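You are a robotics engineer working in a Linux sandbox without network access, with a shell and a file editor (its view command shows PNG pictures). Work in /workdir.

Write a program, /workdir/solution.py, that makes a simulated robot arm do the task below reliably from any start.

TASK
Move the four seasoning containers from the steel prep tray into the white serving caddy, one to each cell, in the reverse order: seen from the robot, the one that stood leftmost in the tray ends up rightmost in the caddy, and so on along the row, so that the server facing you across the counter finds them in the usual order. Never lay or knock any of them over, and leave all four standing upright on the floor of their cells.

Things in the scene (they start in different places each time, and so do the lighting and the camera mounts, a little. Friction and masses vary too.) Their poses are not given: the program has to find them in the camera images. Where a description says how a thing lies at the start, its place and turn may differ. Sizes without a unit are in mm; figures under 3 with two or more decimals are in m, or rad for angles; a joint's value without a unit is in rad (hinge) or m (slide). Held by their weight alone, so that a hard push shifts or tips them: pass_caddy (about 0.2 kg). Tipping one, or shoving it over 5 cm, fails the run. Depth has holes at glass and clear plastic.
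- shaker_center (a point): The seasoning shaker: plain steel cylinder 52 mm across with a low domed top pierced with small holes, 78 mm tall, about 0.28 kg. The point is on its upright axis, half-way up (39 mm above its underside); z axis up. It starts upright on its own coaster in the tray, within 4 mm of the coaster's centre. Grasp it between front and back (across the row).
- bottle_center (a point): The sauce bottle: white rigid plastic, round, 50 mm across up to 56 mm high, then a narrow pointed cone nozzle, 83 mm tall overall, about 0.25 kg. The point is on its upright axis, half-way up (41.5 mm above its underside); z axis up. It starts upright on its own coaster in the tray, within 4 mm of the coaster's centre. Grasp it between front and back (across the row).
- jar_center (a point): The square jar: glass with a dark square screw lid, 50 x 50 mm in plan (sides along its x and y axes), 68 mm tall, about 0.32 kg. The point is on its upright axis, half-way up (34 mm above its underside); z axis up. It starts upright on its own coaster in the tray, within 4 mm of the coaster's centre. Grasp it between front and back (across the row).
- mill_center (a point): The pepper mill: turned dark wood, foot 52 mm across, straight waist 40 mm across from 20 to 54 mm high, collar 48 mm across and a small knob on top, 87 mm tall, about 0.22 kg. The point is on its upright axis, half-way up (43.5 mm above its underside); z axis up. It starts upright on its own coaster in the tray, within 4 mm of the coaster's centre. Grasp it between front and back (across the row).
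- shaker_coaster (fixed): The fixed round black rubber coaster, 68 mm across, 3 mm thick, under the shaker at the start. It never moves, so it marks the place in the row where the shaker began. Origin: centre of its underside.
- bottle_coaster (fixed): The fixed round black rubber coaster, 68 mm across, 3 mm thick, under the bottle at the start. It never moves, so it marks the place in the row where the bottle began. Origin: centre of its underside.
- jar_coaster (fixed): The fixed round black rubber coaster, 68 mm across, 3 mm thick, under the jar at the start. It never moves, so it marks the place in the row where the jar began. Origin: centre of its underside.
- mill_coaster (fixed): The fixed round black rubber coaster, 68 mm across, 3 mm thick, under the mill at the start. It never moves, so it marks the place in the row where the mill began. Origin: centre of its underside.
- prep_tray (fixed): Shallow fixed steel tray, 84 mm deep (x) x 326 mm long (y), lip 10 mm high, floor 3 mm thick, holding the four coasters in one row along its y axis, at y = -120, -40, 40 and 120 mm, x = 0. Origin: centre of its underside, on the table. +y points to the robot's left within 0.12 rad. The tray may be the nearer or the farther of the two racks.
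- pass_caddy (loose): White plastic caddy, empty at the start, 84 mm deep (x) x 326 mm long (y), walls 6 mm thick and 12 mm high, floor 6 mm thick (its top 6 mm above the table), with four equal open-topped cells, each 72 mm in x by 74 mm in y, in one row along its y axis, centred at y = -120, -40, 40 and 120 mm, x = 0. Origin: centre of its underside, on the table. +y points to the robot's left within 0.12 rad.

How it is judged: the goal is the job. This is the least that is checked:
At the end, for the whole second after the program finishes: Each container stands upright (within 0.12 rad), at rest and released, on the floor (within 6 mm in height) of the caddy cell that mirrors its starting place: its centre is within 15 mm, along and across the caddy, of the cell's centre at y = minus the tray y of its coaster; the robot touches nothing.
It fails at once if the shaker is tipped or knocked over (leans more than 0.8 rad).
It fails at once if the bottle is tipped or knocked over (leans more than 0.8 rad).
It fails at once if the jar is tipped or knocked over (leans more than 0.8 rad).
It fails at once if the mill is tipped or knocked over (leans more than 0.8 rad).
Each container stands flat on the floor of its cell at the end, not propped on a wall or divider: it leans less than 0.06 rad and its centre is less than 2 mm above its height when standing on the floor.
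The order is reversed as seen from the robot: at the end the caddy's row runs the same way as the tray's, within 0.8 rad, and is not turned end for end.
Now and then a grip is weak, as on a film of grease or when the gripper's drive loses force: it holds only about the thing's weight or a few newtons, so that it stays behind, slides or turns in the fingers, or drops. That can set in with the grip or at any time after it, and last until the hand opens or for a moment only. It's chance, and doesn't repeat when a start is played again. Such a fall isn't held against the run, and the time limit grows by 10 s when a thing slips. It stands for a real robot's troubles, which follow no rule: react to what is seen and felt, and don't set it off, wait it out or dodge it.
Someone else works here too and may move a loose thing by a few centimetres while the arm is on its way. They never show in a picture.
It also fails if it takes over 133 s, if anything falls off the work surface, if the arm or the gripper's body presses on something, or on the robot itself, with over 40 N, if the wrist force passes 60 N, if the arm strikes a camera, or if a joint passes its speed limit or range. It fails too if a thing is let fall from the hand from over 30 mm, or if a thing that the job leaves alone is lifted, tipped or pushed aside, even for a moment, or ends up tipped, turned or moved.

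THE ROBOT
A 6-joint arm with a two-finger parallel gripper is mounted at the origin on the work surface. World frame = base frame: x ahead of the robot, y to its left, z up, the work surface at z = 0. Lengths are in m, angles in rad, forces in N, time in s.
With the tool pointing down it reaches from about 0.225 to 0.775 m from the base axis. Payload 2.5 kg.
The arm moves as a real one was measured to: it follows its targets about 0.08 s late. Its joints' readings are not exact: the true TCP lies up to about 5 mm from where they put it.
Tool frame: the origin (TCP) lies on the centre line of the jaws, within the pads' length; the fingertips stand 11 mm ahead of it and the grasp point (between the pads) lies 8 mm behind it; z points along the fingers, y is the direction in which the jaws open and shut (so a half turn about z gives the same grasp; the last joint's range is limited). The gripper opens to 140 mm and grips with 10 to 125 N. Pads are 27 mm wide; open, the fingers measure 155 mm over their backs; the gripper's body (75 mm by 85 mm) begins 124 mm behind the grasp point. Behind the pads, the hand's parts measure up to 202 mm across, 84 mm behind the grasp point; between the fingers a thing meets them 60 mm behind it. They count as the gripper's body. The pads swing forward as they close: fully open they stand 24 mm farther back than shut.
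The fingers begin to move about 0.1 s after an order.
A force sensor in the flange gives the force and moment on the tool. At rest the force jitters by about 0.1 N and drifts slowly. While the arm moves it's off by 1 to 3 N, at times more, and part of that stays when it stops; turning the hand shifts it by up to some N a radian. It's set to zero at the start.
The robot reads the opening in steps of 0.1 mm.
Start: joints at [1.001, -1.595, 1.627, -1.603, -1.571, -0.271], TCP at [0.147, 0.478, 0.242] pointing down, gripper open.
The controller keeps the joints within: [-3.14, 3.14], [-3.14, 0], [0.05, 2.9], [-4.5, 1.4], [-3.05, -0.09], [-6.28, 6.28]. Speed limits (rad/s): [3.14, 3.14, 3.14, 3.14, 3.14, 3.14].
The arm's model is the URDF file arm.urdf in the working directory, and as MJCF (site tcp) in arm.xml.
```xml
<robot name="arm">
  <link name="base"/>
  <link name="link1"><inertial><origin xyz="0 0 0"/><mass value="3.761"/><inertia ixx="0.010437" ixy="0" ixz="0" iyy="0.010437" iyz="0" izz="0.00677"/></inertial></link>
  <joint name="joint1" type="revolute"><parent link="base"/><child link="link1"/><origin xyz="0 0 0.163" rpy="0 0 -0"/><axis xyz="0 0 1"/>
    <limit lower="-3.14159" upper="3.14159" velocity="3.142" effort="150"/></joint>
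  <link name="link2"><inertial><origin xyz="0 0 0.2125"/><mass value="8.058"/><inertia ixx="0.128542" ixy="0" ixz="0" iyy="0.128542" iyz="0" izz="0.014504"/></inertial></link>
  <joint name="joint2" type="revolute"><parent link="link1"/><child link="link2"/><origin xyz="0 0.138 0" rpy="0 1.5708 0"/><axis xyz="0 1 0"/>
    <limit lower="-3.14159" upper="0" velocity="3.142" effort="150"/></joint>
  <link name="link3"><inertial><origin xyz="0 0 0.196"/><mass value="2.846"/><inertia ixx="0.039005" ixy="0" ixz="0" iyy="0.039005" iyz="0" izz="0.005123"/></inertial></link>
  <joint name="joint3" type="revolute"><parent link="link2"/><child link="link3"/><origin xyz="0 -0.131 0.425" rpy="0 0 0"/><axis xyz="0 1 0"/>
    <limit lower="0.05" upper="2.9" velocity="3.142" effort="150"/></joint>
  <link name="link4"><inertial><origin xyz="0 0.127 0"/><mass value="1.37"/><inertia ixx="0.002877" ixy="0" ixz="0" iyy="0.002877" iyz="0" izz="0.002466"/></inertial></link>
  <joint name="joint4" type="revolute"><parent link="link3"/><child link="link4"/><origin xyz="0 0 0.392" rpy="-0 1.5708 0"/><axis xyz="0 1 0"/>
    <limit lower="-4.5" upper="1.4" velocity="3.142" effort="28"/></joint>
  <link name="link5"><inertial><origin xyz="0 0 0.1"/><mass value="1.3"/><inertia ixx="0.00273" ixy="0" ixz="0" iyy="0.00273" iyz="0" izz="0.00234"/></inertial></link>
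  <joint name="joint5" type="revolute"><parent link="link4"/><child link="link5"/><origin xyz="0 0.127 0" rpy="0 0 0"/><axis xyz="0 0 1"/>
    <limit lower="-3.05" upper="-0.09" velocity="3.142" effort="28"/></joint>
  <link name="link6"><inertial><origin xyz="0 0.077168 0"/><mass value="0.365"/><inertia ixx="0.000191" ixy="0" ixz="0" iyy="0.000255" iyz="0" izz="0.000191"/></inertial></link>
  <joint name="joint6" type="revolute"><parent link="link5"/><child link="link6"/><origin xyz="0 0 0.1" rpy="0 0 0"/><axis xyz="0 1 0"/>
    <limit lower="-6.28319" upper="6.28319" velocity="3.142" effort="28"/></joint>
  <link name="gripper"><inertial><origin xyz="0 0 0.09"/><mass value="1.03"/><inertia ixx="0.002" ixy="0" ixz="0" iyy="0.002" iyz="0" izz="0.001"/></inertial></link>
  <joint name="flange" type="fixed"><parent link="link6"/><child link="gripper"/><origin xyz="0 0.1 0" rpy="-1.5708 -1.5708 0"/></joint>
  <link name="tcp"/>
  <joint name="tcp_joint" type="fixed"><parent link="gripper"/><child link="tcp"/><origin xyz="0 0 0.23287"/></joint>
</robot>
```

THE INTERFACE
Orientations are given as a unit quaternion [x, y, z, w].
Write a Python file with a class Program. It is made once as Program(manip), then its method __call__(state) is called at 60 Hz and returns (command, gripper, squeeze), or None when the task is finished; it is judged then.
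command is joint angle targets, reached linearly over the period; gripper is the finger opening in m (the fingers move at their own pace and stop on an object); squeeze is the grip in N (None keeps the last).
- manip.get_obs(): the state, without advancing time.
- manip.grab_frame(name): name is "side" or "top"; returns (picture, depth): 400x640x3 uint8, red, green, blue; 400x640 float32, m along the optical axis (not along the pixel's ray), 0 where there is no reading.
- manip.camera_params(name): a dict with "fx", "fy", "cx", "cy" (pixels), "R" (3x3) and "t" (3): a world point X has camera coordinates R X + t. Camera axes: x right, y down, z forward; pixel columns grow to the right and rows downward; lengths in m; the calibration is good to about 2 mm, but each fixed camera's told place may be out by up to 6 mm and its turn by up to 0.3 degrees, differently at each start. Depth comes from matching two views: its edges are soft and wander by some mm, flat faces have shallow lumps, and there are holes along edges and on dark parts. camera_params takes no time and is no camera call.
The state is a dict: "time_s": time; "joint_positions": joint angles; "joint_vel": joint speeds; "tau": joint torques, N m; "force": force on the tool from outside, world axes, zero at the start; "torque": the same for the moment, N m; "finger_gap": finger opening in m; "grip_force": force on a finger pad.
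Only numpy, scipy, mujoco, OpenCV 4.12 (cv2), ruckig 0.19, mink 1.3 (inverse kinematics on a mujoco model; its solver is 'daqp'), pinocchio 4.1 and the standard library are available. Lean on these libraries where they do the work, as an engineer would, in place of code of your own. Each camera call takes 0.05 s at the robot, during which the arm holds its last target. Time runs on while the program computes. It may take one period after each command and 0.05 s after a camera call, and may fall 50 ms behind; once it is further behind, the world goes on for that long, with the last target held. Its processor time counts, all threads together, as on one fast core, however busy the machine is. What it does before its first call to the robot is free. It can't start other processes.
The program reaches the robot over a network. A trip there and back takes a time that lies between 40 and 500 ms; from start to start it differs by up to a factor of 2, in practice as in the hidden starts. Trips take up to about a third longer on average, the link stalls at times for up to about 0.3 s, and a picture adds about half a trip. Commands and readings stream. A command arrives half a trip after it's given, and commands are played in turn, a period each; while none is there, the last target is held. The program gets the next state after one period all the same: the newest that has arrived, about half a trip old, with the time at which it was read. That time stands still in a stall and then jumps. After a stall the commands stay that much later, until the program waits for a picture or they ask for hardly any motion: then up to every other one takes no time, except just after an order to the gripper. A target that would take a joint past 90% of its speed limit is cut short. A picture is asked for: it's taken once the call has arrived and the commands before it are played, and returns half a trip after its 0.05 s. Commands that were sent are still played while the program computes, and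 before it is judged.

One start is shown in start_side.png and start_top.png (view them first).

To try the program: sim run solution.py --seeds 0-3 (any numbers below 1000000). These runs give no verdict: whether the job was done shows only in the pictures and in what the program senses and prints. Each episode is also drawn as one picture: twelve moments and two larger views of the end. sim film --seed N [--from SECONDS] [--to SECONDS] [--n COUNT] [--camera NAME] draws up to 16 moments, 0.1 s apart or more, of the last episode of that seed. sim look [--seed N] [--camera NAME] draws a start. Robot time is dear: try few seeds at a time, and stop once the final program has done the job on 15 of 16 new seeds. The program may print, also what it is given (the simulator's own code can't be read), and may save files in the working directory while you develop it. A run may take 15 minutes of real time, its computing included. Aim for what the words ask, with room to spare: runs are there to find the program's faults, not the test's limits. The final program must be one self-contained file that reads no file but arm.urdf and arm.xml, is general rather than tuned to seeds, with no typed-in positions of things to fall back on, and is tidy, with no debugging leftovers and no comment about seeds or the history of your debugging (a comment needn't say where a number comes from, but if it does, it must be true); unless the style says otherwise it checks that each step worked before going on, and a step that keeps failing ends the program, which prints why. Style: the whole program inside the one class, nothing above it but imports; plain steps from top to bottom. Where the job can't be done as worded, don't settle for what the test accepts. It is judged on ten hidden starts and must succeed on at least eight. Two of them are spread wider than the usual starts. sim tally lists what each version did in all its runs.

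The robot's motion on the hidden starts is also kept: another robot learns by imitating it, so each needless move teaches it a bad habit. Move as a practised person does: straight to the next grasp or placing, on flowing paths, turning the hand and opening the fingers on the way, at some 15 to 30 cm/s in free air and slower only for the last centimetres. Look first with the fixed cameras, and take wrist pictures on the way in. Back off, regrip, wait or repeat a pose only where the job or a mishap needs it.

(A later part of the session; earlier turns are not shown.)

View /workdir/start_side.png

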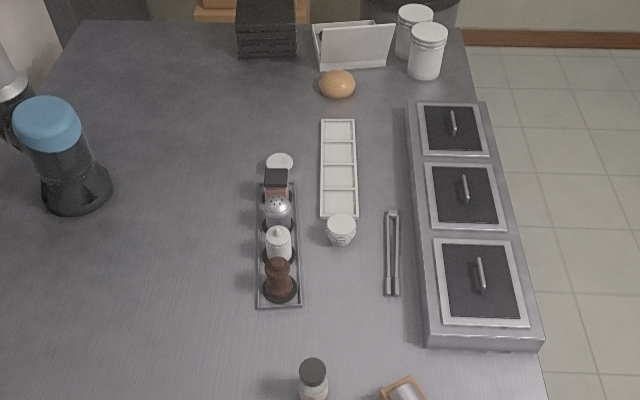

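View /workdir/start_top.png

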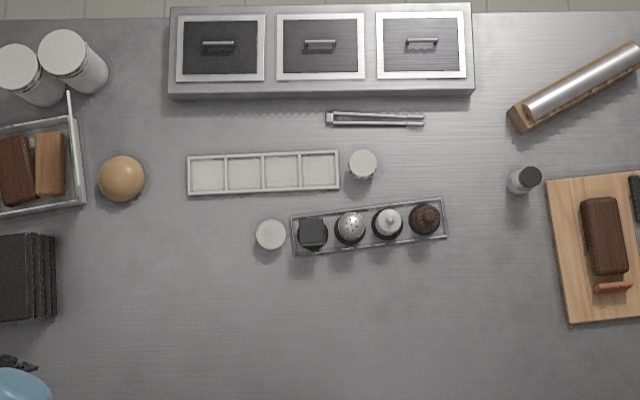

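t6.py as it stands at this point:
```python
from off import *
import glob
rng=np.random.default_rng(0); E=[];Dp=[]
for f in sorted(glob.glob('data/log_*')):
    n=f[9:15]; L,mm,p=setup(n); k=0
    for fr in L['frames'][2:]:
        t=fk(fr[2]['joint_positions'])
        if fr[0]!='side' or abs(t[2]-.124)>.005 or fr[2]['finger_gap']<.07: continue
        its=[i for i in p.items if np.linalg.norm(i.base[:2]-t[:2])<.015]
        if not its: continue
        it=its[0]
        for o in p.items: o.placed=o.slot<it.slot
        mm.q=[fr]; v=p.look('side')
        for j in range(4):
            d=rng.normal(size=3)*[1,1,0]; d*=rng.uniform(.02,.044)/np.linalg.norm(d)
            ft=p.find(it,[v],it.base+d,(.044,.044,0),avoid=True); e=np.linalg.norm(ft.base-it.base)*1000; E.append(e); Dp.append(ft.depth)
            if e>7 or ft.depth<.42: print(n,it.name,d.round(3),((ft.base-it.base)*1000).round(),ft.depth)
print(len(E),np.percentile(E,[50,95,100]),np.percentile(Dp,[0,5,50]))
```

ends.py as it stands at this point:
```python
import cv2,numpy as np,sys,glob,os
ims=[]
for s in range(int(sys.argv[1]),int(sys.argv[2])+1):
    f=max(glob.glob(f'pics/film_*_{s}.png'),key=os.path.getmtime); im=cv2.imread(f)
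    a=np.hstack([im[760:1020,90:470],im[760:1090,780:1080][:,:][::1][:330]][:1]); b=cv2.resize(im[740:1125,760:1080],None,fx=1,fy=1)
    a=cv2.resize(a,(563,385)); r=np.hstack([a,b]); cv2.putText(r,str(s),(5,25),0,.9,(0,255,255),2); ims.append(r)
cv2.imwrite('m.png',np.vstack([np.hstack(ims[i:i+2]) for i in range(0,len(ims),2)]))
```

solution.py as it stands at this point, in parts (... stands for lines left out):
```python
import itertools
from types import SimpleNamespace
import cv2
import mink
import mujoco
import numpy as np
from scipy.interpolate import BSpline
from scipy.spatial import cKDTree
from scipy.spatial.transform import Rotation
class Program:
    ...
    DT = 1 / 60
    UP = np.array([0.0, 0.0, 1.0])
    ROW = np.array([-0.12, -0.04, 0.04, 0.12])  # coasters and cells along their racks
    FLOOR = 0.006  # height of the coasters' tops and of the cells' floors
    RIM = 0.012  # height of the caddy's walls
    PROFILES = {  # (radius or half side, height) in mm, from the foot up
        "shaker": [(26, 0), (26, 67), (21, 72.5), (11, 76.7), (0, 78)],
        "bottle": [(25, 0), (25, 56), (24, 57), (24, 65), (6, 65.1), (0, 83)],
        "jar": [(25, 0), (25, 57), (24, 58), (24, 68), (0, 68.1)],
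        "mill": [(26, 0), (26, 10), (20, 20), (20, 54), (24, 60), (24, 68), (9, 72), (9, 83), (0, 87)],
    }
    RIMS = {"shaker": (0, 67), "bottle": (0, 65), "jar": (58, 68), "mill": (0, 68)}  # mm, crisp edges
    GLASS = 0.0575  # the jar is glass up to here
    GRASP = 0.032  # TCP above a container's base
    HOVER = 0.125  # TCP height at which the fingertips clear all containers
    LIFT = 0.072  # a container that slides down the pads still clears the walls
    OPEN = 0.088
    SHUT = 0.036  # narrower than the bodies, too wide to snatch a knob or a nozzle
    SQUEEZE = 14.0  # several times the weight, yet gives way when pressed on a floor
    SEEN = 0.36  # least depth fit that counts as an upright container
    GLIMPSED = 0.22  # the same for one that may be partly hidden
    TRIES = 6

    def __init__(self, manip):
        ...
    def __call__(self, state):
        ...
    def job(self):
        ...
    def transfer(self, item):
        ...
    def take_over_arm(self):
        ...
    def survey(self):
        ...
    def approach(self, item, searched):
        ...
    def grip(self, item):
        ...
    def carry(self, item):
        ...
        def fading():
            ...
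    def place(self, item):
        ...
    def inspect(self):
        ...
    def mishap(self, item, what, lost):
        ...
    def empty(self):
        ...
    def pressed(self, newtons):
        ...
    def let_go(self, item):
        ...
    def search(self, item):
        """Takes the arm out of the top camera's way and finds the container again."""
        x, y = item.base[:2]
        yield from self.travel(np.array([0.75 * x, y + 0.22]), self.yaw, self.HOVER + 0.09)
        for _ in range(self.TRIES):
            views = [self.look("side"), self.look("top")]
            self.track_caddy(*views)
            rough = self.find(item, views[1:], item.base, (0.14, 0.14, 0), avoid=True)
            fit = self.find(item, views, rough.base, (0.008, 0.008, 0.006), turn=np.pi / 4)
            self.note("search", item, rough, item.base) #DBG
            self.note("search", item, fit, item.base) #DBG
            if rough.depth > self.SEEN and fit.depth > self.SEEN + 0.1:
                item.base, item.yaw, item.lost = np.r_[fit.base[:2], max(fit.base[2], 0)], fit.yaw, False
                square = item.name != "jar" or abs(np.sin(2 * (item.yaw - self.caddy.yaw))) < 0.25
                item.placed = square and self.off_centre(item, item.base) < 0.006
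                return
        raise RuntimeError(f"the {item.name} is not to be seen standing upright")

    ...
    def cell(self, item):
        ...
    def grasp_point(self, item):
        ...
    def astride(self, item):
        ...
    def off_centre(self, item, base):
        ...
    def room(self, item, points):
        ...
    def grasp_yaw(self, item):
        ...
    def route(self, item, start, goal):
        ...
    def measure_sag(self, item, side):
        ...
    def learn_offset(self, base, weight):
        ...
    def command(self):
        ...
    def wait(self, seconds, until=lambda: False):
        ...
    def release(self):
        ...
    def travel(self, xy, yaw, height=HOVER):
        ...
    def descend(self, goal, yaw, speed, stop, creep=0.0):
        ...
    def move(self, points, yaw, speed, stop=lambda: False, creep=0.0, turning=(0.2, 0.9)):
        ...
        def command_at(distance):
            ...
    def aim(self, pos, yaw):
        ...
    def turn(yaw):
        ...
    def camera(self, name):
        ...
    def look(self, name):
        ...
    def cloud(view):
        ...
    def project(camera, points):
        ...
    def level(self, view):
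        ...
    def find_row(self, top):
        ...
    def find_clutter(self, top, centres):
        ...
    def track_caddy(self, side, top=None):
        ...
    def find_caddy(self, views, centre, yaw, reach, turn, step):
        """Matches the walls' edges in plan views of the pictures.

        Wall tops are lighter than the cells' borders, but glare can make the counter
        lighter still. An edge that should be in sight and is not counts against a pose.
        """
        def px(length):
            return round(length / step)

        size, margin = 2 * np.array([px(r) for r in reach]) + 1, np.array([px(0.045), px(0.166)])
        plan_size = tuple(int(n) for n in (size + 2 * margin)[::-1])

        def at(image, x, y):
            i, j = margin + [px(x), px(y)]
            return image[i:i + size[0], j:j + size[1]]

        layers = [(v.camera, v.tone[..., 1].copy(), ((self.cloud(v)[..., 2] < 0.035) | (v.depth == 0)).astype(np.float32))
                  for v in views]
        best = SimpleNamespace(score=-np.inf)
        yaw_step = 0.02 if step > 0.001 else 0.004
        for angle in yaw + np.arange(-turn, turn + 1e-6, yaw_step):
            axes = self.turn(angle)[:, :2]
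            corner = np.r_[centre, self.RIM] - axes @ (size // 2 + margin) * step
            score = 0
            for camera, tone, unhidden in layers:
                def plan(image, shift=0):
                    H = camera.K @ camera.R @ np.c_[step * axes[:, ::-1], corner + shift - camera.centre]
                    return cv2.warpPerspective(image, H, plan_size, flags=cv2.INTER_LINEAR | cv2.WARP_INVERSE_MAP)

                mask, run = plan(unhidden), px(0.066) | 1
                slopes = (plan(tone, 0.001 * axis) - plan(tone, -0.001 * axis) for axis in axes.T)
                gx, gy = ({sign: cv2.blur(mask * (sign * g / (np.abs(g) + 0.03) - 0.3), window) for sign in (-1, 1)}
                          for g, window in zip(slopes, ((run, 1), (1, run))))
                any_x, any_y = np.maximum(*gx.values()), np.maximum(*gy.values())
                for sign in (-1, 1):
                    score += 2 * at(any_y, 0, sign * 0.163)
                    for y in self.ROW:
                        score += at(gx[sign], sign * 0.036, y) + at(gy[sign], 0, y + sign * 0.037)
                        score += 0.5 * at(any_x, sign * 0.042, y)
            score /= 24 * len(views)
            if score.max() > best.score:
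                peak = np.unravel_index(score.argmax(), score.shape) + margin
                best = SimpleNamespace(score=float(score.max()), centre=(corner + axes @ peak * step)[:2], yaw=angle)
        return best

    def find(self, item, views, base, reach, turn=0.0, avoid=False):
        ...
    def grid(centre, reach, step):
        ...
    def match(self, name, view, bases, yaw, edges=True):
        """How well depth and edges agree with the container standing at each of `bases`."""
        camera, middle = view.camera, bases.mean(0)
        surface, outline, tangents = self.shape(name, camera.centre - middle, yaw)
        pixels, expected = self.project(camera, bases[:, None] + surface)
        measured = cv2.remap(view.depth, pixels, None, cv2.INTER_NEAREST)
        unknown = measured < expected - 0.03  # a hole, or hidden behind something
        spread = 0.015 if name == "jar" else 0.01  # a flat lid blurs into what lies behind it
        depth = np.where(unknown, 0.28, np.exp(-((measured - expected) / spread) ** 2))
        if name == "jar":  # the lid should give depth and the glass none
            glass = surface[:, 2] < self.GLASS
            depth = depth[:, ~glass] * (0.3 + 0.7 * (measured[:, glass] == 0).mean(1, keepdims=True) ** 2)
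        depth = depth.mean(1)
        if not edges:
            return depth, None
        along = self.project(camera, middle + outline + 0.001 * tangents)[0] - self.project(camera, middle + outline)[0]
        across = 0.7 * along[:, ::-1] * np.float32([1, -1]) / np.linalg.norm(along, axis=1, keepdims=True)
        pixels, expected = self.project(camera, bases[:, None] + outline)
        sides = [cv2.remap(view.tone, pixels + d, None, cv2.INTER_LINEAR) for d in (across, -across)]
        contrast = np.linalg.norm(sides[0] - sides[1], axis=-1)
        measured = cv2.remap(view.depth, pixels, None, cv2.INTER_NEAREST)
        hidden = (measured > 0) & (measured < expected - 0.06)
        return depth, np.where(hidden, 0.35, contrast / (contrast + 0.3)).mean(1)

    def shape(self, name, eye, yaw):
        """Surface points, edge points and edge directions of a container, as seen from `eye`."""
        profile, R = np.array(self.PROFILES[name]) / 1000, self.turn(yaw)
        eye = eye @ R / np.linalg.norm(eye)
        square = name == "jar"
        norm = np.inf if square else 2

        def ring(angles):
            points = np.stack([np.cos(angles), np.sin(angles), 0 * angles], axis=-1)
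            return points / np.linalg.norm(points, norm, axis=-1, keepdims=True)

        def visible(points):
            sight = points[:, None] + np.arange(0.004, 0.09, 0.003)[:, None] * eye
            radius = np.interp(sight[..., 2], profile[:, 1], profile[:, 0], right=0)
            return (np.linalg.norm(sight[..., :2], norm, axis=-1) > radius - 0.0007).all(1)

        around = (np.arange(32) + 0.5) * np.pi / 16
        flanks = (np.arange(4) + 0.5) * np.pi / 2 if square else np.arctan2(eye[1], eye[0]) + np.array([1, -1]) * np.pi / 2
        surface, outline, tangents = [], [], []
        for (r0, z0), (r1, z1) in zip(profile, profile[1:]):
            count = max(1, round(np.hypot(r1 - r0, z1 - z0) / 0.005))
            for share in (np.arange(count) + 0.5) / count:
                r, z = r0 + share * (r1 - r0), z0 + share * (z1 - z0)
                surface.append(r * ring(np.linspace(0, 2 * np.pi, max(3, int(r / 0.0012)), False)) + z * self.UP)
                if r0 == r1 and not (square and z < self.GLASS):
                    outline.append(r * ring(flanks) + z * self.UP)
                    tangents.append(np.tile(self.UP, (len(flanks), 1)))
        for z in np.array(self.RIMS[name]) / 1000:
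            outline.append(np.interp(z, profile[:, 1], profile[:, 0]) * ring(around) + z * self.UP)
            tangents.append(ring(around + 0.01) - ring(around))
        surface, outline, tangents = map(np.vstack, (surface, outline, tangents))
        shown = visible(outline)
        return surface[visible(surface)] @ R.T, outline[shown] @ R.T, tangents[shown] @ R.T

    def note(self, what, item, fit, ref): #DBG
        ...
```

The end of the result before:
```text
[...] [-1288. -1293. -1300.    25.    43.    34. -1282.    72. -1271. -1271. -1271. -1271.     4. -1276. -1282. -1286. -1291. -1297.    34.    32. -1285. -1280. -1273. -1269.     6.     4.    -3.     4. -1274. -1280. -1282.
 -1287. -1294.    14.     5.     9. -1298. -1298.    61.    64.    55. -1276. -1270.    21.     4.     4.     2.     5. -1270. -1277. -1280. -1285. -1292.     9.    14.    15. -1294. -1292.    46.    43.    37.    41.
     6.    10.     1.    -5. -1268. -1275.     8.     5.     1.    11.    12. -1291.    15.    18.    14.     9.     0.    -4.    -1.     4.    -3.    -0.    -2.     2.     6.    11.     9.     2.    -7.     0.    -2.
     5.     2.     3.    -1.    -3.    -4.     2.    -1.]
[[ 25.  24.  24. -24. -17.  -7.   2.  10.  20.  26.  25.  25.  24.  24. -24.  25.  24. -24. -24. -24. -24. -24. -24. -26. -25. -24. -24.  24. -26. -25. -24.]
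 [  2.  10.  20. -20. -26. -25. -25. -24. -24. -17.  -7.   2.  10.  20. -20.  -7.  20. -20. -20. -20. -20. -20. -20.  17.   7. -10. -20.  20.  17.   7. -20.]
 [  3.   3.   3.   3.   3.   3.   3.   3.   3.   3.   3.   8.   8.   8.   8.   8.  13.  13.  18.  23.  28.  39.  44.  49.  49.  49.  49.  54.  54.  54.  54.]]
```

```bash
cd /workdir; python3 - <<'E'
s=open('solution.py').read()
def rep(a,b):
    global s
    assert s.count(a)==1,a
    s=s.replace(a,b)
rep("        return surface[visible(surface)] @ R.T,","        inset = [0.8, 0.8, 1] if square else 1  # depth is unreliable along the jar's sharp edges\n        return surface[visible(surface)] * inset @ R.T,")
rep("keepdims=True) ** 2)","keepdims=True))")
open('solution.py','w').write(s)
E
OMP_NUM_THREADS=1 python3 t6.py; OMP_NUM_THREADS=1 python3 t9.py | grep -E "jar|lying"
```

```text
340 [1.21605011 3.92580607 6.66416916] [0.53693614 0.57621384 0.66085878]
('held', 'jar') 18 mean [-3.5  -0.75 -1.08  0.71] sd [2.89 1.15 2.26 0.04] max [8.5 1.5 8. ] min depth 0.64
('rel', 'jar') 18 mean [ 0.17 -0.5   0.    0.75] sd [2.61 1.95 0.   0.07] max [6. 3. 0.] min depth 0.57
lying bottle 0.13006678173502106 0.24233050551643734
lying shaker 0.3143833121003046 0.33116636911243447
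lying jar 0.4042543943456273 0.44145140837743535
```

```bash
cd /workdir; sed -i 's/fit.depth > self.SEEN + 0.1:/fit.depth > 0.5:/' solution.py; cat > inj.txt <<'E'

_B2=Program
class Program(_B2):
    done=None
    def carry(s,item):
        if s.done is None: s.done={}; s.rng=np.random.default_rng(int(abs(s.caddy.centre[1])*1e5))
        if item.name in s.done: return (yield from _B2.carry(s,item))
        s.done[item.name]=1
        way=s.route(item,item.base[:2],s.cell(item)[:2]); k=s.rng.integers(3,8); z=.11
        yield from s.move([np.r_[s.pos[:2],z-.03],np.r_[s.pos[:2],z]]+[np.r_[p-s.offset[:2],z] for p in way[:k+1]],s.yaw+s.rng.uniform(-.5,.5),.2)
        yield from s.wait(.3)
        yield from s.move([np.r_[s.pos[:2],.028]],s.yaw,.08,s.pressed(5),creep=.025)
        print('INJECT',item.name,s.pos.round(3),s.yaw,((s.pos-np.r_[s.caddy.centre,0])@s.turn(s.caddy.yaw)).round(3))
        s.opening=.075; yield from s.wait(.5)
        yield from s.move([np.r_[s.pos[:2],.12]],s.yaw,.15)
        return (yield from s.let_go(item))
E
cat solution.py wrap.txt inj.txt > dbg2.py; sim run dbg2.py --seeds 12-13 | grep -v -E "caddy [12]|route"; python3 ends.py 12 13
```

View /workdir/m.png

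```text
seed 12: ran (80.45 s, 3.34 s of it while the program computed)
  peaks (forces smoothed over 0.04 s; joint_speed as a share of its limit): {'wrist_N': 34.44, 'joint_speed': 0.45}
  printed:
    LOG 422347
      3.3 hover bottle [-1.  0.  0.] d 0.61 s 0.80 yaw 0.04 off 0.0
    INJECT bottle [ 0.452 -0.038  0.044] 0.3952756669006951 [0.04  0.145 0.044]
    The bottle slipped out of the hand (9.0 s).
     10.8 search bottle [-5.  1.  0.] d 0.42 s 0.51 yaw 0.04 off 0.0
     10.8 search bottle [-6.   0.5  5.5] d 0.59 s 0.53 yaw 0.04 off 0.0
     12.6 hover bottle [-1.  3.  0.] d 0.51 s 0.55 yaw 0.04 off 0.0
     15.1 held bottle [-6.5  1.5 -2.5] d 0.60 s 0.71 yaw 0.10 off 0.0
       contact -1.9 sag 2.5
     16.8 released bottle [-2.  0.  0.] d 0.63 s 0.47 yaw 0.10 off -3.3
     18.5 hover shaker [0. 4. 0.] d 0.60 s 0.71 yaw 0.04 off -4.2
    INJECT shaker [ 0.53  -0.006  0.041] -0.376870748216321 [0.121 0.169 0.041]
    The shaker slipped out of the hand (24.5 s).
     26.2 search shaker [ 1. -9.  0.] d 0.42 s 0.49 yaw 0.04 off -4.2
     26.2 search shaker [ 2.5 -9.5 -3.5] d 0.63 s 0.48 yaw 0.04 off -4.2
     28.2 hover shaker [-1.  3.  0.] d 0.58 s 0.47 yaw 0.04 off -4.2
     31.2 held shaker [-2.   1.5  1.5] d 0.45 s 0.52 yaw 0.10 off -4.2
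       contact 1.1 sag 0.0
     32.8 released shaker [-3. 13.  0.] d 0.68 s 0.62 yaw 0.10 off -4.6
    The shaker does not stand clear in its cell (32.8 s).
     34.9 search shaker [ 1. -2.  0.] d 0.50 s 0.52 yaw 0.10 off -4.6
     34.9 search shaker [1. 1. 0.] d 0.63 s 0.54 yaw 0.10 off -4.6
     36.8 hover shaker [-1.  0.  0.] d 0.59 s 0.56 yaw 0.10 off -4.6
     39.0 held shaker [-3.  0.  0.] d 0.62 s 0.58 yaw 0.10 off -4.6
       contact -1.7 sag 0.0
     40.7 released shaker [-1.  2.  0.] d 0.66 s 0.66 yaw 0.10 off -5.1
     42.9 hover jar [-4. -1.  0.] d 0.75 s 0.77 yaw -0.03 off -5.4
    INJECT jar [ 0.535 -0.059  0.031] -0.14568739062584743 [0.12  0.116 0.031]
    The jar slipped out of the hand (50.1 s).
     51.9 search jar [0. 4. 0.] d 0.41 s 0.67 yaw -0.03 off -5.4
     51.9 search jar [ 1.5  3.  -8. ] d 0.77 s 0.77 yaw -0.11 off -5.4
     54.3 hover jar [-1. -1.  0.] d 0.81 s 0.86 yaw -0.11 off -5.4
     57.5 held jar [ 0.  -1.5  1.5] d 0.70 s 0.71 yaw 0.10 off -5.4
       contact -1.4 sag 0.0
     59.2 released jar [ 0. -1.  0.] d 0.80 s 0.89 yaw 0.10 off -5.4
     61.8 hover mill [-2.  5.  0.] d 0.60 s 0.72 yaw 0.04 off -5.4
    INJECT mill [0.539 0.043 0.04 ] 0.08815520527580728 [0.134 0.217 0.04 ]
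    The mill slipped out of the hand (68.3 s).
     70.2 search mill [ 1. -1.  0.] d 0.55 s 0.61 yaw 0.04 off -5.4
     70.2 search mill [4.  2.  1.5] d 0.65 s 0.59 yaw 0.04 off -5.4
     72.4 hover mill [-2.  1.  0.] d 0.66 s 0.59 yaw 0.04 off -5.4
     76.3 held mill [-4.   1.5  4.5] d 0.58 s 0.60 yaw 0.10 off -5.4
       contact 0.1 sag 0.0
     77.8 released mill [-6.  1.  0.] d 0.67 s 0.79 yaw 0.10 off -5.7
     79.0 final bottle [-1. -2.  0.] d 0.46 s 0.47 yaw 0.10 off -6.6
     79.0 final shaker [0. 0. 0.] d 0.48 s 0.46 yaw 0.10 off -6.6
     79.0 final jar [0. 0. 0.] d 0.74 s 0.79 yaw 0.10 off -6.6
     79.0 final mill [-6.  0.  0.] d 0.62 s 0.66 yaw 0.10 off -6.6
    All four containers stand in their cells.
seed 13: stopped at 82.14 s: the program stopped with an error, or used up its computing time (82.14 s, 4.57 s of it while the program computed)
  peaks (forces smoothed over 0.04 s; joint_speed as a share of its limit): {'wrist_N': 32.79, 'joint_speed': 0.36}
  printed:
    Traceback (most recent call last):
      File "/workdir/dbg2.py", line 662, in __call__
        s._m.w('st',(st,r,s.pos.copy())); s._m.n+=1
        ~~~~~~^^^^^^^^^^^^^^^^^^^^^^^^^^
      File "/workdir/dbg2.py", line 652, in w
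        s.f.write(_pk.dumps((k,v)))
        ~~~~~~~~~^^^^^^^^^^^^^^^^^^
    OSError: [Errno 27] File too large
    LOG 227581
      3.9 hover shaker [1. 0. 0.] d 0.65 s 0.87 yaw -0.05 off 0.0
    INJECT shaker [0.633 0.094 0.042] -0.3739124436692294 [-0.014  0.093  0.042]
    The shaker slipped out of the hand (10.2 s).
     12.1 search shaker [ 4. -2.  0.] d 0.60 s 0.55 yaw -0.05 off 0.0
     12.1 search shaker [ 2.5 -2.   4.5] d 0.69 s 0.60 yaw -0.05 off 0.0
     14.0 hover shaker [-1.  2.  0.] d 0.64 s 0.70 yaw -0.05 off 0.0
     16.3 held shaker [-1.  0.  0.] d 0.60 s 0.73 yaw -0.05 off 0.0
       contact -2.4 sag 0.0
     18.0 released shaker [1. 0. 0.] d 0.61 s 0.77 yaw -0.05 off -0.5
     19.8 hover mill [0. 1. 0.] d 0.65 s 0.69 yaw -0.05 off 0.0
    INJECT mill [0.555 0.038 0.038] 0.06631801576166031 [-0.09   0.032  0.038]
    The mill slipped out of the hand (25.6 s).
     27.6 search mill [-1. -1.  0.] d 0.56 s 0.62 yaw -0.05 off 0.0
     27.6 search mill [-1.  -0.5  4.5] d 0.55 s 0.73 yaw -0.05 off 0.0
     29.5 hover mill [0. 1. 0.] d 0.55 s 0.90 yaw -0.05 off 0.0
     32.0 held mill [-1.5  1.5 -1. ] d 0.64 s 0.85 yaw -0.05 off 0.0
       contact -2.5 sag 1.0
     33.9 released mill [0. 0. 0.] d 0.59 s 0.78 yaw -0.05 off -0.3
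     35.6 hover bottle [1. 0. 0.] d 0.59 s 0.80 yaw -0.05 off -0.3
    INJECT bottle [0.518 0.045 0.039] -0.18091766100147222 [-0.127  0.038  0.039]
    The bottle slipped out of the hand (41.4 s).
     43.4 search bottle [-10.  -1.   0.] d 0.46 s 0.50 yaw -0.05 off -0.3
     43.4 search bottle [-9.   0.5 -4. ] d 0.55 s 0.53 yaw -0.05 off -0.3
     45.3 hover bottle [10.  3.  0.] d 0.48 s 0.53 yaw -0.05 off -0.3
     48.2 held bottle [1.5 1.5 1.5] d 0.54 s 0.63 yaw -0.05 off -0.3
       contact 0.8 sag 0.0
     49.7 released bottle [9. 0. 0.] d 0.66 s 0.72 yaw -0.05 off -0.1
    The bottle does not stand clear in its cell (49.7 s).
     51.8 search bottle [0. 0. 0.] d 0.52 s 0.62 yaw -0.05 off -0.1
     51.8 search bottle [ 0.  0. -1.] d 0.67 s 0.65 yaw -0.05 off -0.1
     53.7 hover bottle [0. 1. 0.] d 0.65 s 0.68 yaw -0.05 off -0.1
    The bottle stayed behind (55.7 s).
     56.3 hover bottle [0. 1. 0.] d 0.65 s 0.67 yaw -0.05 off -0.1
     58.6 held bottle [-0.5  0.   1.5] d 0.62 s 0.78 yaw -0.05 off -0.1
       contact -2.7 sag 0.0
     60.3 released bottle [0. 0. 0.] d 0.65 s 0.69 yaw -0.05 off -0.2
     62.2 hover jar [0. 0. 0.] d 0.83 s 0.87 yaw 0.03 off -0.2
    INJECT jar [0.508 0.033 0.039] 0.3193784061331369 [-0.136  0.025  0.039]
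    The jar slipped out of the hand (68.4 s).
     70.2 search jar [18.  6.  0.] d 0.66 s 0.65 yaw 0.03 off -0.2
     70.2 search jar [18.5  6.5 -3. ] d 0.73 s 0.75 yaw 0.10 off -0.2
     72.9 hover jar [ 1. -2.  0.] d 0.74 s 0.82 yaw 0.10 off -0.2
    The jar was not gripped properly (74.3 s).
     76.4 search jar [ 2. -1.  0.] d 0.72 s 0.73 yaw 0.10 off -0.2
     76.4 search jar [ 2.5 -0.5  0. ] d 0.75 s 0.76 yaw 0.10 off -0.2
     78.9 hover jar [ 1. -2.  0.] d 0.72 s 0.79 yaw 0.10 off -0.2
     82.1 held jar [-2.  0. -4.] d 0.69 s 0.80 yaw -0.05 off -0.2
seed 12 drawn, picture: /workdir/pics/film_36_12.png
seed 13 drawn, picture: /workdir/pics/film_36_13.png
2 run
```

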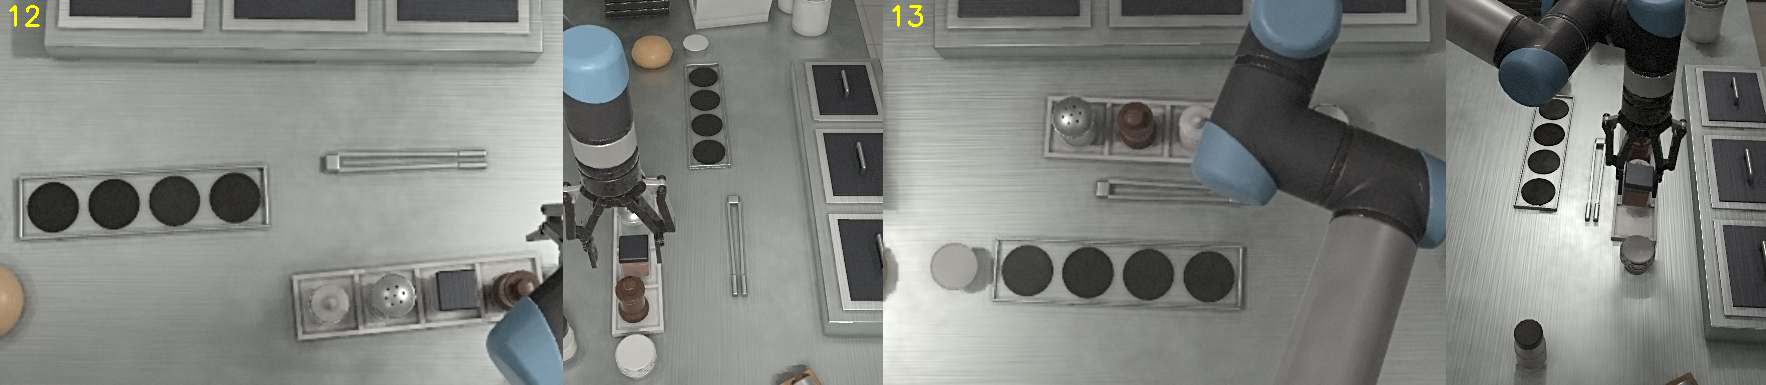

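```bash
cd /workdir; cp solution.py dev.py; grep -v '#DBG' dev.py | python3 -c "import sys; print(sys.stdin.read().rstrip())" > solution.py; python3 - <<'E'
s=open('solution.py').read()
def rep(a,b):
    global s
    assert s.count(a)==1,a
    s=s.replace(a,b)
rep('''        layers = [(v.camera, v.tone[..., 1].copy(), ((self.cloud(v)[..., 2] < 0.035) | (v.depth == 0)).astype(np.float32))
                  for v in views]
''','''        layers = []
        for view in views:
            unhidden = (self.cloud(view)[..., 2] < 0.035) | (view.depth == 0)
            layers.append((view.camera, view.tone[..., 1].copy(), unhidden.astype(np.float32)))
''')
rep('''        flanks = (np.arange(4) + 0.5) * np.pi / 2 if square else np.arctan2(eye[1], eye[0]) + np.array([1, -1]) * np.pi / 2
''','''        quarters = np.array([0.5, 1.5, 2.5, 3.5] if square else [-1, 1]) * np.pi / 2
        flanks = quarters if square else quarters + np.arctan2(eye[1], eye[0])
''')
rep('''        along = self.project(camera, middle + outline + 0.001 * tangents)[0] - self.project(camera, middle + outline)[0]
''','''        ends = self.project(camera, middle + np.array([outline, outline + 0.001 * tangents]))[0]
        along = ends[1] - ends[0]
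''')
rep("    OPEN = 0.088\n","    OPEN = 0.088  # finger opening round a container\n")
open('solution.py','w').write(s)
E
sed -n 1,345p solution.py; awk 'length>120' solution.py; rm data/log_227581.pkl; sim run solution.py --seeds 100-107 | grep -v -E "drawn|printed"; python3 ends.py 100 107
```

View /workdir/m.png

```text
import itertools
from types import SimpleNamespace

import cv2
import mink
import mujoco
import numpy as np
from scipy.interpolate import BSpline
from scipy.spatial import cKDTree
from scipy.spatial.transform import Rotation


class Program:
    """Moves the four seasoning containers from the tray to the caddy, in reverse order.

    The tray is emptied from the robot's right and the caddy filled from its left. That
    keeps a low way open between the rows and keeps the container being handled in
    plain view of the side camera. Steps that move are generators, one command a period.
    A container's place is that of the centre of its underside, its "base".
    """

    DT = 1 / 60
    UP = np.array([0.0, 0.0, 1.0])
    ROW = np.array([-0.12, -0.04, 0.04, 0.12])  # coasters and cells along their racks
    FLOOR = 0.006  # height of the coasters' tops and of the cells' floors
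    RIM = 0.012  # height of the caddy's walls
    PROFILES = {  # (radius or half side, height) in mm, from the foot up
        "shaker": [(26, 0), (26, 67), (21, 72.5), (11, 76.7), (0, 78)],
        "bottle": [(25, 0), (25, 56), (24, 57), (24, 65), (6, 65.1), (0, 83)],
        "jar": [(25, 0), (25, 57), (24, 58), (24, 68), (0, 68.1)],
        "mill": [(26, 0), (26, 10), (20, 20), (20, 54), (24, 60), (24, 68), (9, 72), (9, 83), (0, 87)],
    }
    RIMS = {"shaker": (0, 67), "bottle": (0, 65), "jar": (58, 68), "mill": (0, 68)}  # mm, crisp edges
    GLASS = 0.0575  # the jar is glass up to here
    GRASP = 0.032  # TCP above a container's base
    HOVER = 0.125  # TCP height at which the fingertips clear all containers
    LIFT = 0.072  # a container that slides down the pads still clears the walls
    OPEN = 0.088  # finger opening round a container
    SHUT = 0.036  # narrower than the bodies, too wide to snatch a knob or a nozzle
    SQUEEZE = 14.0  # several times the weight, yet gives way when pressed on a floor
    SEEN = 0.36  # least depth fit that counts as an upright container
    GLIMPSED = 0.22  # the same for one that may be partly hidden
    TRIES = 6

    def __init__(self, manip):
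        cv2.setNumThreads(1)
        self.manip = manip
        self.arm = mink.Configuration(mujoco.MjModel.from_xml_path("arm.xml"))
        self.task = mink.FrameTask("tcp", "site", position_cost=1.0, orientation_cost=0.5)
        self.steps = self.job()

    def __call__(self, state):
        self.state = state
        try:
            return next(self.steps, None)
        except RuntimeError as reason:
            print(f"Stopping: {reason}.")
            return None

    # ------------------------------------------------------------------ the job

    def job(self):
        self.take_over_arm()
        self.survey()
        while waiting := [item for item in self.items if not item.placed]:
            yield from self.transfer(waiting[0])
            if all(item.placed for item in self.items):
                yield from self.inspect()
        print("All four containers stand in their cells.")

    def transfer(self, item):
        """One try at a container. A step that goes wrong says so and ends the try."""
        item.tries += 1
        if item.tries > self.TRIES:
            raise RuntimeError(f"the {item.name} is not in its cell after {self.TRIES} tries")
        searched = item.lost
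        if item.lost:
            yield from self.search(item)
            if item.placed:
                return
        if not self.astride(item) and not (yield from self.approach(item, searched)):
            return
        if not (yield from self.grip(item)):
            return
        if not (yield from self.carry(item)):
            return
        yield from self.place(item)

    def take_over_arm(self):
        self.arm.update(np.array(self.state["joint_positions"]))
        pose = self.arm.get_transform_frame_to_world("tcp", "site")
        jaws = pose.rotation().as_matrix()[:, 1]
        heading = np.arctan2(jaws[1], jaws[0])
        self.half_turns = np.pi * round(heading / np.pi)
        self.pos, self.yaw = pose.translation().copy(), heading - self.half_turns
        self.opening = self.state["finger_gap"]
        self.offset = np.zeros(3)  # the hand as the cameras see it, less the hand as commanded
        self.offset_weight = 1.0  # how many sightings that estimate is worth

    def survey(self):
        """Finds the row, the caddy and the clutter, and makes the two cameras agree."""
        for _ in range(self.TRIES):
            self.cameras = {name: self.camera(name) for name in ("top", "side")}
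            views = top, side = self.look("top"), self.look("side")
            for view in views:
                self.level(view)
            row = self.find_row(top)
            axis = top.camera.R[2]
            in_view = (top.camera.centre - axis * top.camera.centre[2] / axis[2])[:2]
            rough = self.find_caddy([top], in_view, 0.0, (0.3, 0.5), 0.22, 0.002)
            fits = [self.find_caddy([v], rough.centre, rough.yaw, (0.024, 0.024), 0.02, 0.001) for v in views]
            if row and fits[0].score > 0.3 and fits[1].score > 0.12:
                break
        else:
            raise RuntimeError("the row of containers and the empty caddy cannot be made out")
        self.caddy = fits[1]
        middle = (fits[0].centre + fits[1].centre) / 2
        centres = row.centres + middle - fits[0].centre
        for view, fit in zip(views, fits):
            view.camera.centre[:2] += middle - fit.centre
        self.caddy.centre = middle
        self.items = []
        for name, centre, slot in zip(row.names, centres, self.ROW):
            item = SimpleNamespace(name=name, slot=slot, yaw=row.yaw, placed=False, lost=False, tries=0)
            fit = self.find(item, views, np.r_[centre, self.FLOOR], (0.012, 0.012, 0), turn=0.15)
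            item.base, item.yaw = fit.base, fit.yaw
            self.items.append(item)
        self.clutter = self.find_clutter(top, centres)

    def approach(self, item, searched):
        """Goes over the container, checks where it is now, and lowers the open fingers round it."""
        yield from self.travel(item.base[:2] - self.offset[:2], self.grasp_yaw(item))
        self.last_view = self.look("side")
        fit = self.find(item, [self.last_view], item.base, (0.044, 0.044, 0), avoid=True)
        if not searched:  # after a search it may stand where only the top camera sees it
            if fit.depth < self.SEEN:
                return self.mishap(item, "is not where it was", lost=True)
            shifted = np.linalg.norm(fit.base - item.base) > 0.007
            item.base = fit.base if shifted else (fit.base + item.base) / 2
        if (yield from self.descend(self.grasp_point(item), self.grasp_yaw(item), 0.2, self.pressed(10))):
            return self.mishap(item, "was in the fingers' way", lost=True)
        return True

    def grip(self, item):
        """Shuts the fingers, checks on the caddy meanwhile, and feels whether they hold."""
        self.opening = self.SHUT
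        yield self.command()
        self.track_caddy(self.last_view)
        firm = yield from self.wait(1.2, lambda: self.state["grip_force"] > 0.7 * self.SQUEEZE)
        yield from self.wait(0.05)
        missed = self.empty() or self.state["finger_gap"] > 0.058
        if missed or not firm:
            yield from self.release()
            return self.mishap(item, "was not gripped properly", lost=missed)
        return True

    def carry(self, item):
        """Lifts the container straight up and brings it round the others to above its cell."""
        start, goal = self.pos, self.cell(item) + (self.GRASP + self.LIFT) * self.UP - self.offset
        way = self.route(item, item.base[:2], self.cell(item)[:2])
        if way is None:  # hemmed in: over the tops
            level, way = goal[2] + 0.05, [goal[:2]]
        else:
            level, way = goal[2], way - self.offset[:2]
        points = [np.r_[start[:2], level - 0.03]] + [np.r_[p, level] for p in (start[:2], *way)] + [goal]

        def fading():
            above_start = np.linalg.norm((self.pos - start)[:2]) < 0.005
            return above_start and self.state["grip_force"] < 0.5 * self.SQUEEZE

        if not (yield from self.move(points, self.caddy.yaw, 0.22, lambda: fading() or self.empty())):
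            return True
        if self.empty():
            return (yield from self.let_go(item))
        touched = self.pressed(6)
        yield from self.move([start], self.yaw, 0.08, lambda: touched() or self.empty())
        if self.empty():
            return (yield from self.let_go(item))
        yield from self.release()
        yield from self.move([start], self.yaw, 0.08)
        return self.mishap(item, "was put back, as the grip faded", lost=False)

    def place(self, item):
        """Lowers the container until it is felt to stand, releases it and checks where it is."""
        hover = self.pos
        for _ in range(self.TRIES):
            side = self.look("side")
            if self.empty():
                return (yield from self.let_go(item))
            self.track_caddy(side)
            item.yaw = self.yaw
            sag = self.measure_sag(item, side)
            goal = self.cell(item) + self.GRASP * self.UP - self.offset
            touched = self.pressed(6)
            yield from self.descend(goal - 0.005 * self.UP, self.caddy.yaw, 0.15,
                                    lambda: touched() or self.empty(), creep=0.012 + sag)
            if self.empty():
                return (yield from self.let_go(item))
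            if self.pos[2] < goal[2] + sag + 0.008:
                break
            print(f"The {item.name} touched down early.")
            yield from self.move([np.r_[self.pos[:2], hover[2]]], self.yaw, 0.15)
        else:
            raise RuntimeError(f"the {item.name} cannot be lowered into its cell")

        yield from self.release()
        item.yaw = self.yaw
        fit = self.find(item, [self.look("side")], self.cell(item), (0.02, 0.02, 0))
        item.base = fit.base
        if fit.depth < self.GLIMPSED or self.off_centre(item, fit.base) > 0.0085:
            return self.mishap(item, "does not stand clear in its cell", lost=True)
        self.learn_offset(fit.base, 2.0)
        item.placed = True

    def inspect(self):
        """Lifts the hand clear and looks over the whole caddy."""
        yield from self.move([np.r_[self.pos[:2], max(self.pos[2], self.HOVER + 0.04)]], self.yaw, 0.25)
        views = [self.look("side"), self.look("top")]
        self.track_caddy(*views)
        for item in self.items:
            fit = self.find(item, views, self.cell(item), (0.016, 0.016, 0))
            if fit.depth < self.GLIMPSED or self.off_centre(item, fit.base) > 0.012:
                item.base, item.placed = fit.base, False
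                self.mishap(item, "seems to have been disturbed", lost=True)

    # ------------------------------------------------------------------ mishaps

    def mishap(self, item, what, lost):
        print(f"The {item.name} {what} ({self.state['time_s']:.1f} s).")
        item.lost = lost
        return False

    def empty(self):
        return self.state["finger_gap"] < self.SHUT + 0.006

    def pressed(self, newtons):
        """A test for an upward force on the hand, over what it feels now."""
        rest = self.state["force"][2]
        return lambda: self.state["force"][2] - rest > newtons

    def let_go(self, item):
        """Opens the empty hand after a slip; a container that left its place must be sought."""
        yield from self.release()
        below = (self.pos + self.offset)[:2]
        if np.linalg.norm(below - item.base[:2]) < 0.04:
            return self.mishap(item, "stayed behind", lost=False)
        item.base = np.r_[below, self.FLOOR]
        return self.mishap(item, "slipped out of the hand", lost=True)

    def search(self, item):
        """Takes the arm out of the top camera's way and finds the container again."""
        x, y = item.base[:2]
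        yield from self.travel(np.array([0.75 * x, y + 0.22]), self.yaw, self.HOVER + 0.09)
        for _ in range(self.TRIES):
            views = [self.look("side"), self.look("top")]
            self.track_caddy(*views)
            rough = self.find(item, views[1:], item.base, (0.14, 0.14, 0), avoid=True)
            fit = self.find(item, views, rough.base, (0.008, 0.008, 0.006), turn=np.pi / 4)
            if rough.depth > self.SEEN and fit.depth > 0.5:
                item.base, item.yaw, item.lost = np.r_[fit.base[:2], max(fit.base[2], 0)], fit.yaw, False
                square = item.name != "jar" or abs(np.sin(2 * (item.yaw - self.caddy.yaw))) < 0.25
                item.placed = square and self.off_centre(item, item.base) < 0.006
                return
        raise RuntimeError(f"the {item.name} is not to be seen standing upright")

    # ------------------------------------------------------------------ planning

    def cell(self, item):
        return np.r_[self.caddy.centre, self.FLOOR] - item.slot * self.turn(self.caddy.yaw)[:, 1]

    def grasp_point(self, item):
        return item.base + self.GRASP * self.UP - self.offset

    def astride(self, item):
        return np.linalg.norm(self.pos - self.grasp_point(item)) < 0.001

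    def off_centre(self, item, base):
        return np.abs((base - self.cell(item)) @ self.turn(self.caddy.yaw))[:2].max()

    def room(self, item, points):
        """Distance in plan from each point to the clutter and to the other containers."""
        room = self.clutter.query(points, distance_upper_bound=0.07)[0]
        for other in self.items:
            if other is not item:
                centre = (self.cell(other) if other.placed else other.base)[:2]
                radius = 0.03 if other.name == "jar" else 0.026
                room = np.minimum(room, np.linalg.norm(points - centre, axis=-1) - radius)
        return room

    def grasp_yaw(self, item):
        """Across the row, unless something stands where a finger would go."""
        turns = np.arange(-1, 2) * np.pi / 2 if item.name == "jar" else np.arange(-6, 7) * np.pi / 12
        yaws = item.yaw + turns
        finger = np.array([[s * x, y, 0] for s in (-1, 1) for x in (0.048, 0.056) for y in (-0.014, 0.014)])
        room = np.array([self.room(item, (item.base + finger @ self.turn(a).T)[:, :2]).min() for a in yaws])
        return yaws[np.argmax(np.minimum(room, 0.012) - 0.008 * np.abs(turns))]

    def route(self, item, start, goal):
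        """Waypoints on the shortest of a family of curves that keeps clear of things, or None."""
        pulls = np.array(list(itertools.product((-0.18, -0.11, -0.05, 0, 0.05, 0.11, 0.18), (-0.14, -0.06, 0, 0.06, 0.14))))
        controls = np.array([[start, start + p, goal + q, goal] for p, q in itertools.product(pulls, pulls)])
        paths = BSpline([0] * 4 + [1] * 4, controls, 3, axis=1)(np.linspace(0, 1, 25))
        length = np.linalg.norm(np.diff(paths, axis=1), axis=2).sum(1)
        room = self.room(item, paths)
        cost = length + 10 * np.maximum(0, 0.048 - room.min(1)) + 2 * np.maximum(0, 0.07 - room).mean(1)
        best = cost.argmin()
        return paths[best, 4:-1:2] if room[best].min() > 0.036 else None

    def measure_sag(self, item, side):
        """How far the held container has slid down the pads."""
        nominal = self.pos + self.offset - self.GRASP * self.UP
        fit = self.find(item, [side], nominal - 0.024 * self.UP, (0.012, 0.002, 0.028))
        if fit.depth < self.SEEN:
            return 0.05
        self.learn_offset(fit.base, 1.0)
        return max(0.0, nominal[2] - fit.base[2])

    def learn_offset(self, base, weight):
        """The jaws centre what they grip, so its x shows where the cameras see the hand."""
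        self.offset_weight += weight
        self.offset[0] += weight / self.offset_weight * (base - self.pos - self.offset)[0]

    # ------------------------------------------------------------------ motion

    def command(self):
        return self.arm.q.copy(), self.opening, self.SQUEEZE

    def wait(self, seconds, until=lambda: False):
        for _ in range(round(seconds / self.DT)):
            yield self.command()
            if until():
                return True
        return False

    def release(self):
        self.opening = self.OPEN
        if not (yield from self.wait(2.0, lambda: self.state["finger_gap"] > self.OPEN - 0.02)):
            raise RuntimeError("the fingers do not open")

    def travel(self, xy, yaw, height=HOVER):
        """Takes the empty hand up out of the row and over to a point above another place."""
        self.opening = self.OPEN
        here, z, crest = self.pos[:2], self.pos[2], height + 0.02
        if np.linalg.norm(xy - here) < 0.03:
            points = [np.r_[here, height]]
        pulls = np.array(list(itertools.product((-0.18, -0.11, -0.05, 0, 0.05, 0.11, 0.18), (-0.14, -0.06, 0, 0.06, 0.14))))
seed 100: ran (31.12 s, 0.72 s of it while the program computed)
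  peaks (forces smoothed over 0.04 s; joint_speed as a share of its limit): {'wrist_N': 34.99, 'joint_speed': 0.34}
    All four containers stand in their cells.
seed 101: ran (36.75 s, 0.74 s of it while the program computed)
  peaks (forces smoothed over 0.04 s; joint_speed as a share of its limit): {'wrist_N': 34.43, 'joint_speed': 0.26}
    The jar stayed behind (19.2 s).
    All four containers stand in their cells.
seed 102: ran (31.93 s, 0.66 s of it while the program computed)
  peaks (forces smoothed over 0.04 s; joint_speed as a share of its limit): {'wrist_N': 16.24, 'joint_speed': 0.31}
    All four containers stand in their cells.
seed 103: ran (36.72 s, 0.93 s of it while the program computed)
  peaks (forces smoothed over 0.04 s; joint_speed as a share of its limit): {'wrist_N': 35.22, 'joint_speed': 0.31}
    The bottle stayed behind (23.0 s).
    All four containers stand in their cells.
seed 104: ran (31.08 s, 0.93 s of it while the program computed)
  peaks (forces smoothed over 0.04 s; joint_speed as a share of its limit): {'wrist_N': 18.46, 'joint_speed': 0.29}
    All four containers stand in their cells.
seed 105: ran (37.38 s, 1.27 s of it while the program computed)
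  peaks (forces smoothed over 0.04 s; joint_speed as a share of its limit): {'wrist_N': 15.81, 'joint_speed': 0.31}
    The shaker slipped out of the hand (12.4 s).
    All four containers stand in their cells.
seed 106: ran (31.39 s, 0.57 s of it while the program computed)
  peaks (forces smoothed over 0.04 s; joint_speed as a share of its limit): {'wrist_N': 41.43, 'joint_speed': 0.27}
    All four containers stand in their cells.
seed 107: ran (31.42 s, 0.82 s of it while the program computed)
  peaks (forces smoothed over 0.04 s; joint_speed as a share of its limit): {'wrist_N': 20.27, 'joint_speed': 0.32}
    All four containers stand in their cells.
8 run
```

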